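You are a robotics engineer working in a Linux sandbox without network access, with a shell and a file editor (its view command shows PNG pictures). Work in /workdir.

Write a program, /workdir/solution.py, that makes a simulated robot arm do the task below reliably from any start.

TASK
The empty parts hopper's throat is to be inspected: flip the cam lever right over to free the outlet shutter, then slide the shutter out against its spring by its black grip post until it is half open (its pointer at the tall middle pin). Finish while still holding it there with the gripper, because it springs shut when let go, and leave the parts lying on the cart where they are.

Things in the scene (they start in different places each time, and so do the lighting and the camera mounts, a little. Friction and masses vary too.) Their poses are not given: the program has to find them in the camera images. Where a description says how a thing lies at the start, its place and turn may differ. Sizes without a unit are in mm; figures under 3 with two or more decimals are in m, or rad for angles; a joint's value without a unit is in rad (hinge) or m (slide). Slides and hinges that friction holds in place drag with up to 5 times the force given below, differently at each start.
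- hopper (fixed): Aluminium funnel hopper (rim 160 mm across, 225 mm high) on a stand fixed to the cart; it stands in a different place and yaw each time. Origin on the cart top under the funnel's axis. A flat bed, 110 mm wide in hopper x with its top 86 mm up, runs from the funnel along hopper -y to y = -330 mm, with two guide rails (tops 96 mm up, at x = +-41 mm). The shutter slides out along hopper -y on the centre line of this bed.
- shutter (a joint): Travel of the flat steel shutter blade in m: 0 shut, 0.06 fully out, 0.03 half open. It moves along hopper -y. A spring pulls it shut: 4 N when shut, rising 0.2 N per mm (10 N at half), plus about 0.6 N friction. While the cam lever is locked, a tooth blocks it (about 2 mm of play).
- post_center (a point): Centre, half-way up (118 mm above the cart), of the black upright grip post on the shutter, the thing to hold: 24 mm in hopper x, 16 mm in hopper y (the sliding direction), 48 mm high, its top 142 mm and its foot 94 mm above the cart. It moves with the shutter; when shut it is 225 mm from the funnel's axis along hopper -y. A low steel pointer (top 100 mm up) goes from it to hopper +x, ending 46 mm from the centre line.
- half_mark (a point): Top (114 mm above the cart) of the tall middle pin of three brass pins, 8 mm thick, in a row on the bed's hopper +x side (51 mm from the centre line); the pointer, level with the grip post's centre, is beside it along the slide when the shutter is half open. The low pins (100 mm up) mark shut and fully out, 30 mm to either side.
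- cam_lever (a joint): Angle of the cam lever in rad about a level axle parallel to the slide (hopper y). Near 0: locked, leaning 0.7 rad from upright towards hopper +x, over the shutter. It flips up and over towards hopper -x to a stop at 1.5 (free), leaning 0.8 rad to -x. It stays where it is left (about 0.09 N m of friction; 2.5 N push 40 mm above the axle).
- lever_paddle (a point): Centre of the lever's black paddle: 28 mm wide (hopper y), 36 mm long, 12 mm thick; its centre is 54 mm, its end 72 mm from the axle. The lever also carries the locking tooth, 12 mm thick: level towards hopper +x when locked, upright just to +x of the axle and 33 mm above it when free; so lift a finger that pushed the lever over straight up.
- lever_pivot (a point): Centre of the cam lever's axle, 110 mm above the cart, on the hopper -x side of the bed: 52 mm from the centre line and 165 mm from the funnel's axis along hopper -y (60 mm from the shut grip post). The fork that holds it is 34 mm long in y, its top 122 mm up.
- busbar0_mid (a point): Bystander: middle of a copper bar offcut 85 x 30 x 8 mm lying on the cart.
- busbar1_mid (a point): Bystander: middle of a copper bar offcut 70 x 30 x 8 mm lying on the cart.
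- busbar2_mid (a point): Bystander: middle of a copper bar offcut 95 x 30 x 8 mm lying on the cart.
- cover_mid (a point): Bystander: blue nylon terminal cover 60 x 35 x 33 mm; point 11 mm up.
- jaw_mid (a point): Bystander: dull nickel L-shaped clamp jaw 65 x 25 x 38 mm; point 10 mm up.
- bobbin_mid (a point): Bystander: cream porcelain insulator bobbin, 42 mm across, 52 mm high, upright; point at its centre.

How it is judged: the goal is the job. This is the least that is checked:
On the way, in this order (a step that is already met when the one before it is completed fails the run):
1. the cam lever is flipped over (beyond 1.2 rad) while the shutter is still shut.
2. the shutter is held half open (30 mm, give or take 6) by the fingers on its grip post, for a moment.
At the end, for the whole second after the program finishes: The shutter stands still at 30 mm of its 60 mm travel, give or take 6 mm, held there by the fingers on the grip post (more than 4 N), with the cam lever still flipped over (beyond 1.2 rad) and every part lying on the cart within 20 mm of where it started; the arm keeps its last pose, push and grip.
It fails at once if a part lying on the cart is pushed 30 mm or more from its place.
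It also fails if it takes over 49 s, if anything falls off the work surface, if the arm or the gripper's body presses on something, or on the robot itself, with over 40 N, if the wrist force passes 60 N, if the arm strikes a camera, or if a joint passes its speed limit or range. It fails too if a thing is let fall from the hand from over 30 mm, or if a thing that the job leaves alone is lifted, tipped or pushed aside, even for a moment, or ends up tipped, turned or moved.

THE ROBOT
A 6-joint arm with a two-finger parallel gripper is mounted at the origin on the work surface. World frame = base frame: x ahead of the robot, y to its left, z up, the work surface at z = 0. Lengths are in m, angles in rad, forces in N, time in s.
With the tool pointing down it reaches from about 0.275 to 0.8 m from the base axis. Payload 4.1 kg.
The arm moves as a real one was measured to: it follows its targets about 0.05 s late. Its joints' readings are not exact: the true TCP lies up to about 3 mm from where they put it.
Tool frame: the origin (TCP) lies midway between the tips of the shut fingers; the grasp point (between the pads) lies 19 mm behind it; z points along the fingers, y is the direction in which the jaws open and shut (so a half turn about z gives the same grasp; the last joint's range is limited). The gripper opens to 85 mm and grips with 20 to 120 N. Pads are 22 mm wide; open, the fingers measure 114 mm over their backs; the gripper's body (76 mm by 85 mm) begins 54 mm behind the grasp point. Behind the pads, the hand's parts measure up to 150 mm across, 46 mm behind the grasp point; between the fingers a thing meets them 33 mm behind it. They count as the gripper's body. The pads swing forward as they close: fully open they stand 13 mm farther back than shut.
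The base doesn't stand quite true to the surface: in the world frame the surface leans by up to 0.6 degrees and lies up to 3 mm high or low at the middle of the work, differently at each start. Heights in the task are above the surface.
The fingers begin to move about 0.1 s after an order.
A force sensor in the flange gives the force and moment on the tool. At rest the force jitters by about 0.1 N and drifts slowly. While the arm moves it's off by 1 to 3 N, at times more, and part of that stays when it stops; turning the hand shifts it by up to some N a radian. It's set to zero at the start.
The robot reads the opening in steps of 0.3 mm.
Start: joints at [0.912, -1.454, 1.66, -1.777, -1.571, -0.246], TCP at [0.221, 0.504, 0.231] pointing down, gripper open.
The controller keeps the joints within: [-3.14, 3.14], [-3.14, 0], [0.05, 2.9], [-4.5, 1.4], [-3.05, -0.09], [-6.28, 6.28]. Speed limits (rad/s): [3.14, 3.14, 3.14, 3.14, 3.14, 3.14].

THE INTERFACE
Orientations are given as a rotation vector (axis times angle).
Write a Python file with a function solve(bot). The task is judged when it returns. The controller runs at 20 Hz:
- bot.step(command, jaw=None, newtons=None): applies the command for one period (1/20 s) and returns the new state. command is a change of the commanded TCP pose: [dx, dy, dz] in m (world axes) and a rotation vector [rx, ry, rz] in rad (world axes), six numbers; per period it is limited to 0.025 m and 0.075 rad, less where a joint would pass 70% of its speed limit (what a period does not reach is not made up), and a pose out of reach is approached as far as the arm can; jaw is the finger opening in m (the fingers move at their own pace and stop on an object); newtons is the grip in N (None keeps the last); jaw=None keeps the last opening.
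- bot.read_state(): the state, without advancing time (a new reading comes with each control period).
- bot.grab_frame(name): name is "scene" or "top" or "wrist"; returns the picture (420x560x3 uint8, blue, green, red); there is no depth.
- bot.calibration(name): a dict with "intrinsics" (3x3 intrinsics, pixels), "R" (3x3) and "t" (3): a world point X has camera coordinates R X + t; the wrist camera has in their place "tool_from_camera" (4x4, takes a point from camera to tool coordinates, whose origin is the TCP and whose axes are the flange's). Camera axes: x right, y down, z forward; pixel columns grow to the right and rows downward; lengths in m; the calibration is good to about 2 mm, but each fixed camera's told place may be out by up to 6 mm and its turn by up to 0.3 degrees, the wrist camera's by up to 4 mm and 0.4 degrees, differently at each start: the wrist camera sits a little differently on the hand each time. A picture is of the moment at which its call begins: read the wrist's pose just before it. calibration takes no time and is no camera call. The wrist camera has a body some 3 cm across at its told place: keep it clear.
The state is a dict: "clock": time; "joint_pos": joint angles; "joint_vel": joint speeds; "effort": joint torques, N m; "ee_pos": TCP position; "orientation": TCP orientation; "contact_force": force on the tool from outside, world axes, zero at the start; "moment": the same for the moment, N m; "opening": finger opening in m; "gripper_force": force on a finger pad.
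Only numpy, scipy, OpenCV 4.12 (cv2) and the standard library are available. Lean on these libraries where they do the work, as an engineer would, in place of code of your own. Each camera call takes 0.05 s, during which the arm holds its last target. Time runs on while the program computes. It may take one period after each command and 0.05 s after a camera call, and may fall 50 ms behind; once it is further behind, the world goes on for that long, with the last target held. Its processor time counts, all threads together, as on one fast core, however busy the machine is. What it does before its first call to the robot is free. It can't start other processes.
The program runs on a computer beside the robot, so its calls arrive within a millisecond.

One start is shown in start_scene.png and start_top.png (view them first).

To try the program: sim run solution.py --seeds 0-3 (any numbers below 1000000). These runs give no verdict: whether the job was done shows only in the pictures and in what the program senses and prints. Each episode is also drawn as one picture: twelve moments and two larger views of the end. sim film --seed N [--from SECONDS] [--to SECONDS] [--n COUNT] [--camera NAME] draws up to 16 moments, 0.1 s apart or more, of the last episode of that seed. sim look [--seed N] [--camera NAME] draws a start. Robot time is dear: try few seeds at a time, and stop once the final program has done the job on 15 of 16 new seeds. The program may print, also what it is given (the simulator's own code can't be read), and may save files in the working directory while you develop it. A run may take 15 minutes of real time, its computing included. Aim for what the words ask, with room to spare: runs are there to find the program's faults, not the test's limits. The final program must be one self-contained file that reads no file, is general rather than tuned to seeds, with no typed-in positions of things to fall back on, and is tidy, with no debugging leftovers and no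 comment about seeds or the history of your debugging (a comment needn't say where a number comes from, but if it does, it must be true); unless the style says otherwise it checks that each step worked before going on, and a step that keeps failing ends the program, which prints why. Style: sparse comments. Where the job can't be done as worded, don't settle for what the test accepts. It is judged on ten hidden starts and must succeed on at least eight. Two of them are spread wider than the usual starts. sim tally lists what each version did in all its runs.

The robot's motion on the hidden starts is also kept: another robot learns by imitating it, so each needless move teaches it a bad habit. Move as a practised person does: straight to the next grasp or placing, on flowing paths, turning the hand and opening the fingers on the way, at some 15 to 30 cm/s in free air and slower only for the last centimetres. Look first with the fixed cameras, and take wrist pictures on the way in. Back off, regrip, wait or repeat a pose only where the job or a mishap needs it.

View /workdir/start_scene.png

View /workdir/start_top.png

```bash
cd /workdir; ls -la; sim --help; sim run --help; sim look --help; sim film --help; nproc; python3 -c "import cv2,scipy;print(cv2.__version__,scipy.__version__)"
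```

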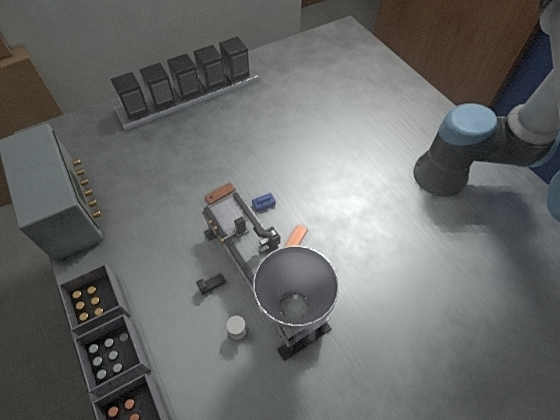

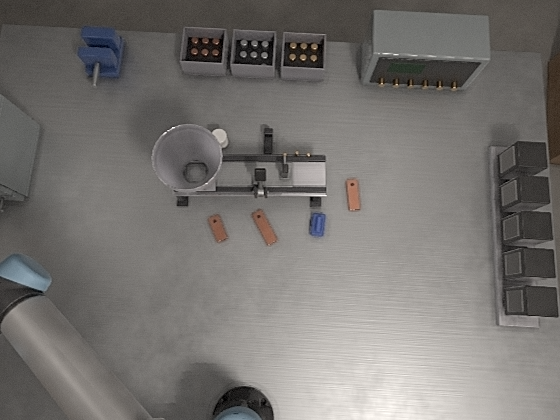

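```text
total 640
drwxr-xr-x  3 agent agent   4096 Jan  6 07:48 .
drwxr-xr-x 23 root  root    4096 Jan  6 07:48 ..
drwxr-xr-x  2 agent agent   4096 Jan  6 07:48 pics
-rw-r--r--  1 agent agent 334521 Jan  1  1970 start_scene.png
-rw-r--r--  1 agent agent 307160 Jan  1  1970 start_top.png
usage: sim [-h] {run,look,film,tally} ...

positional arguments:
  {run,look,film,tally}

options:
  -h, --help            show this help message and exit
usage: sim run [-h] [--seeds SEEDS] [--film] program

positional arguments:
  program

options:
  -h, --help     show this help message and exit
  --seeds SEEDS
  --film
usage: sim look [-h] [--seed SEED] [--camera CAMERA]

options:
  -h, --help       show this help message and exit
  --seed SEED
  --camera CAMERA
usage: sim film [-h] [--seed SEED] [--from START] [--to STOP] [--n N]
                [--camera CAMERA]

options:
  -h, --help       show this help message and exit
  --seed SEED
  --from START
  --to STOP
  --n N
  --camera CAMERA
4
4.12.0 1.16.1
```

```bash
cd /workdir; for s in 0 1 2; do sim look --seed $s; done; sim look --seed 0 --camera wrist; ls pics
```

```text
picture: /workdir/pics/look_1.png
picture: /workdir/pics/look_2.png
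picture: /workdir/pics/look_3.png
picture: /workdir/pics/look_4.png
look_1.png
look_2.png
look_3.png
look_4.png
```

View /workdir/pics/look_1.png

View /workdir/pics/look_2.png

View /workdir/pics/look_4.png

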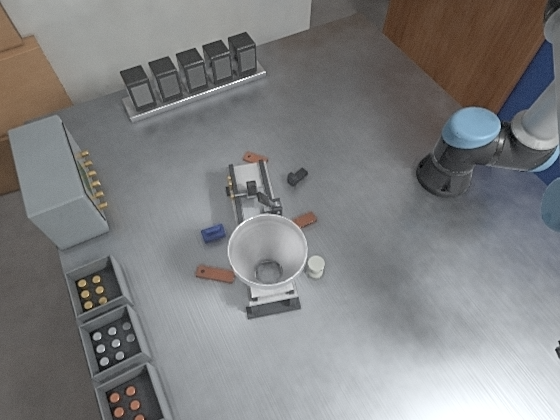

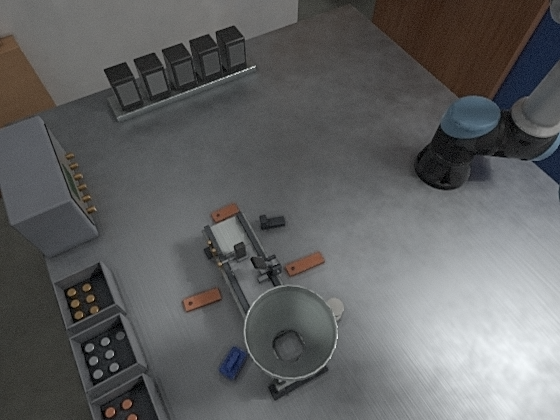

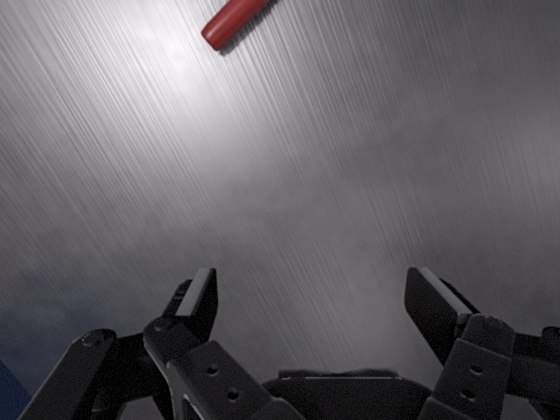

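```bash
cd /workdir; mkdir -p data; cat > cap.py <<'E'
import pickle, os, numpy as np
def solve(bot):
    d={'state':bot.read_state()}
    for n in ('top','scene','wrist'):
        d[n]=bot.grab_frame(n); d[n+'_cal']=bot.calibration(n)
    import hashlib
    k=len(os.listdir('/workdir/data'))
    h=hashlib.md5(d['top'].tobytes()).hexdigest()[:6]
    pickle.dump(d,open(f'/workdir/data/s_{k:02d}_{h}.pkl','wb'))
    np.set_printoptions(precision=4,suppress=True)
    print(k,h)
    if k<2: print({a:b for a,b in d.items() if a.endswith('cal') or a=='state'})
E
time sim run cap.py --seeds 0-7; ls data
```

```text
seed 0: ran (1.45 s)
  peaks (forces smoothed over 0.04 s; joint_speed as a share of its limit): {'wrist_N': 0.02, 'joint_speed': 0.0}
  printed:
    2 3f773b
seed 1: ran (1.45 s)
  peaks (forces smoothed over 0.04 s; joint_speed as a share of its limit): {'wrist_N': 0.03, 'joint_speed': 0.0}
  printed:
    0 4abb8c
    {'state': {'clock': 0.0, 'joint_pos': array([ 0.9119, -1.4535,  1.66  , -1.7773, -1.5708, -0.2461]), 'joint_vel': array([ 0.    ,  0.0004, -0.0009, -0.0002,  0.0013,  0.0011]), 'effort': array([ -0.2632, -27.8721, -22.7108,  -2.5297,  -0.0025,   0.0067]), 'ee_pos': array([0.2206, 0.5038, 0.2313]), 'orientation': array([-2.6295, -1.719 , -0.    ]), 'contact_force': array([0., 0., 0.]), 'moment': array([0.0052, 0.0035, 0.002 ]), 'gripper_force': 0.0, 'opening': 0.085255}, 'top_cal': {'intrinsics': array([[463.6732,   0.    , 274.9956],
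           [  0.    , 463.6732, 208.6762],
           [  0.    ,   0.    ,   1.    ]]), 'R': array([[-0.0384, -0.9992, -0.0091],
           [-0.9731,  0.0394, -0.2272],
           [ 0.2274,  0.0002, -0.9738]]), 't': array([-0.0332,  0.5381,  1.1571])}, 'scene_cal': {'intrinsics': array([[396.6179,   0.    , 277.2785],
           [  0.    , 396.6179, 214.1297],
           [  0.    ,   0.    ,   1.    ]]), 'R': array([[-0.8661,  0.4997,  0.0109],
           [ 0.4221,  0.743 , -0.5194],
           [-0.2677, -0.4452, -0.8545]]), 't': array([ 0.4672, -0.1336,  1.1345])}, 'wrist_cal': {'intrinsics': array([[316.8762,   0.    , 277.9027],
           [  0.    , 316.8762, 208.8487],
           [  0.    ,   0.    ,   1.    ]]), 'tool_from_camera': array([[ 0.001 , -0.9592, -0.2828,  0.0713],
           [ 1.    ,  0.0011, -0.0001, -0.0133],
           [ 0.0004, -0.2828,  0.9592, -0.1425],
           [ 0.    ,  0.    ,  0.    ,  1.    ]])}}
seed 2: ran (1.45 s)
  peaks (forces smoothed over 0.04 s; joint_speed as a share of its limit): {'wrist_N': 0.02, 'joint_speed': 0.0}
  printed:
    1 d32ecb
    {'state': {'clock': 0.0, 'joint_pos': array([ 0.9119, -1.4535,  1.66  , -1.7773, -1.5708, -0.2461]), 'joint_vel': array([-0.0003, -0.0005,  0.0005,  0.0005,  0.0007, -0.0015]), 'effort': array([  0.0245, -28.3493, -22.6443,  -2.5113,  -0.0043,  -0.0051]), 'ee_pos': array([0.2206, 0.5038, 0.2313]), 'orientation': array([ 2.6295,  1.719 , -0.    ]), 'contact_force': array([0., 0., 0.]), 'moment': array([-0.0001,  0.0008,  0.0006]), 'gripper_force': 0.0, 'opening': 0.085255}, 'top_cal': {'intrinsics': array([[463.6732,   0.    , 274.9956],
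           [  0.    , 463.6732, 208.6762],
           [  0.    ,   0.    ,   1.    ]]), 'R': array([[-0.0946, -0.9955, -0.0043],
           [-0.9679,  0.093 , -0.2333],
           [ 0.2327, -0.0179, -0.9724]]), 't': array([-0.0169,  0.5462,  1.1556])}, 'scene_cal': {'intrinsics': array([[396.6179,   0.    , 277.2785],
           [  0.    , 396.6179, 214.1297],
           [  0.    ,   0.    ,   1.    ]]), 'R': array([[-0.8737,  0.4864, -0.0118],
           [ 0.4172,  0.7364, -0.5327],
           [-0.2504, -0.4703, -0.8462]]), 't': array([ 0.495 , -0.1181,  1.1598])}, 'wrist_cal': {'intrinsics': array([[316.8762,   0.    , 277.9027],
           [  0.    , 316.8762, 208.8487],
           [  0.    ,   0.    ,   1.    ]]), 'tool_from_camera': array([[ 0.001 , -0.9592, -0.2828,  0.0713],
           [ 1.    ,  0.0011, -0.0001, -0.0133],
           [ 0.0004, -0.2828,  0.9592, -0.1425],
           [ 0.    ,  0.    ,  0.    ,  1.    ]])}}
seed 3: ran (1.45 s)
  peaks (forces smoothed over 0.04 s; joint_speed as a share of its limit): {'wrist_N': 0.03, 'joint_speed': 0.0}
  printed:
    3 0653a1
seed 4: ran (1.45 s)
  peaks (forces smoothed over 0.04 s; joint_speed as a share of its limit): {'wrist_N': 0.02, 'joint_speed': 0.0}
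  printed:
    6 7747bc
seed 5: ran (1.45 s)
  peaks (forces smoothed over 0.04 s; joint_speed as a share of its limit): {'wrist_N': 0.02, 'joint_speed': 0.0}
  printed:
    4 808db6
seed 6: ran (1.45 s)
  peaks (forces smoothed over 0.04 s; joint_speed as a share of its limit): {'wrist_N': 0.02, 'joint_speed': 0.0}
  printed:
    5 5bd6eb
seed 7: ran (1.45 s)
  peaks (forces smoothed over 0.04 s; joint_speed as a share of its limit): {'wrist_N': 0.02, 'joint_speed': 0.0}
  printed:
    7 d73723
8 run
s_00_4abb8c.pkl
s_01_d32ecb.pkl
s_02_3f773b.pkl
s_03_0653a1.pkl
s_04_808db6.pkl
s_05_5bd6eb.pkl
s_06_7747bc.pkl
s_07_d73723.pkl

real	0m7.022s
user	0m0.039s
sys	0m0.000s
```

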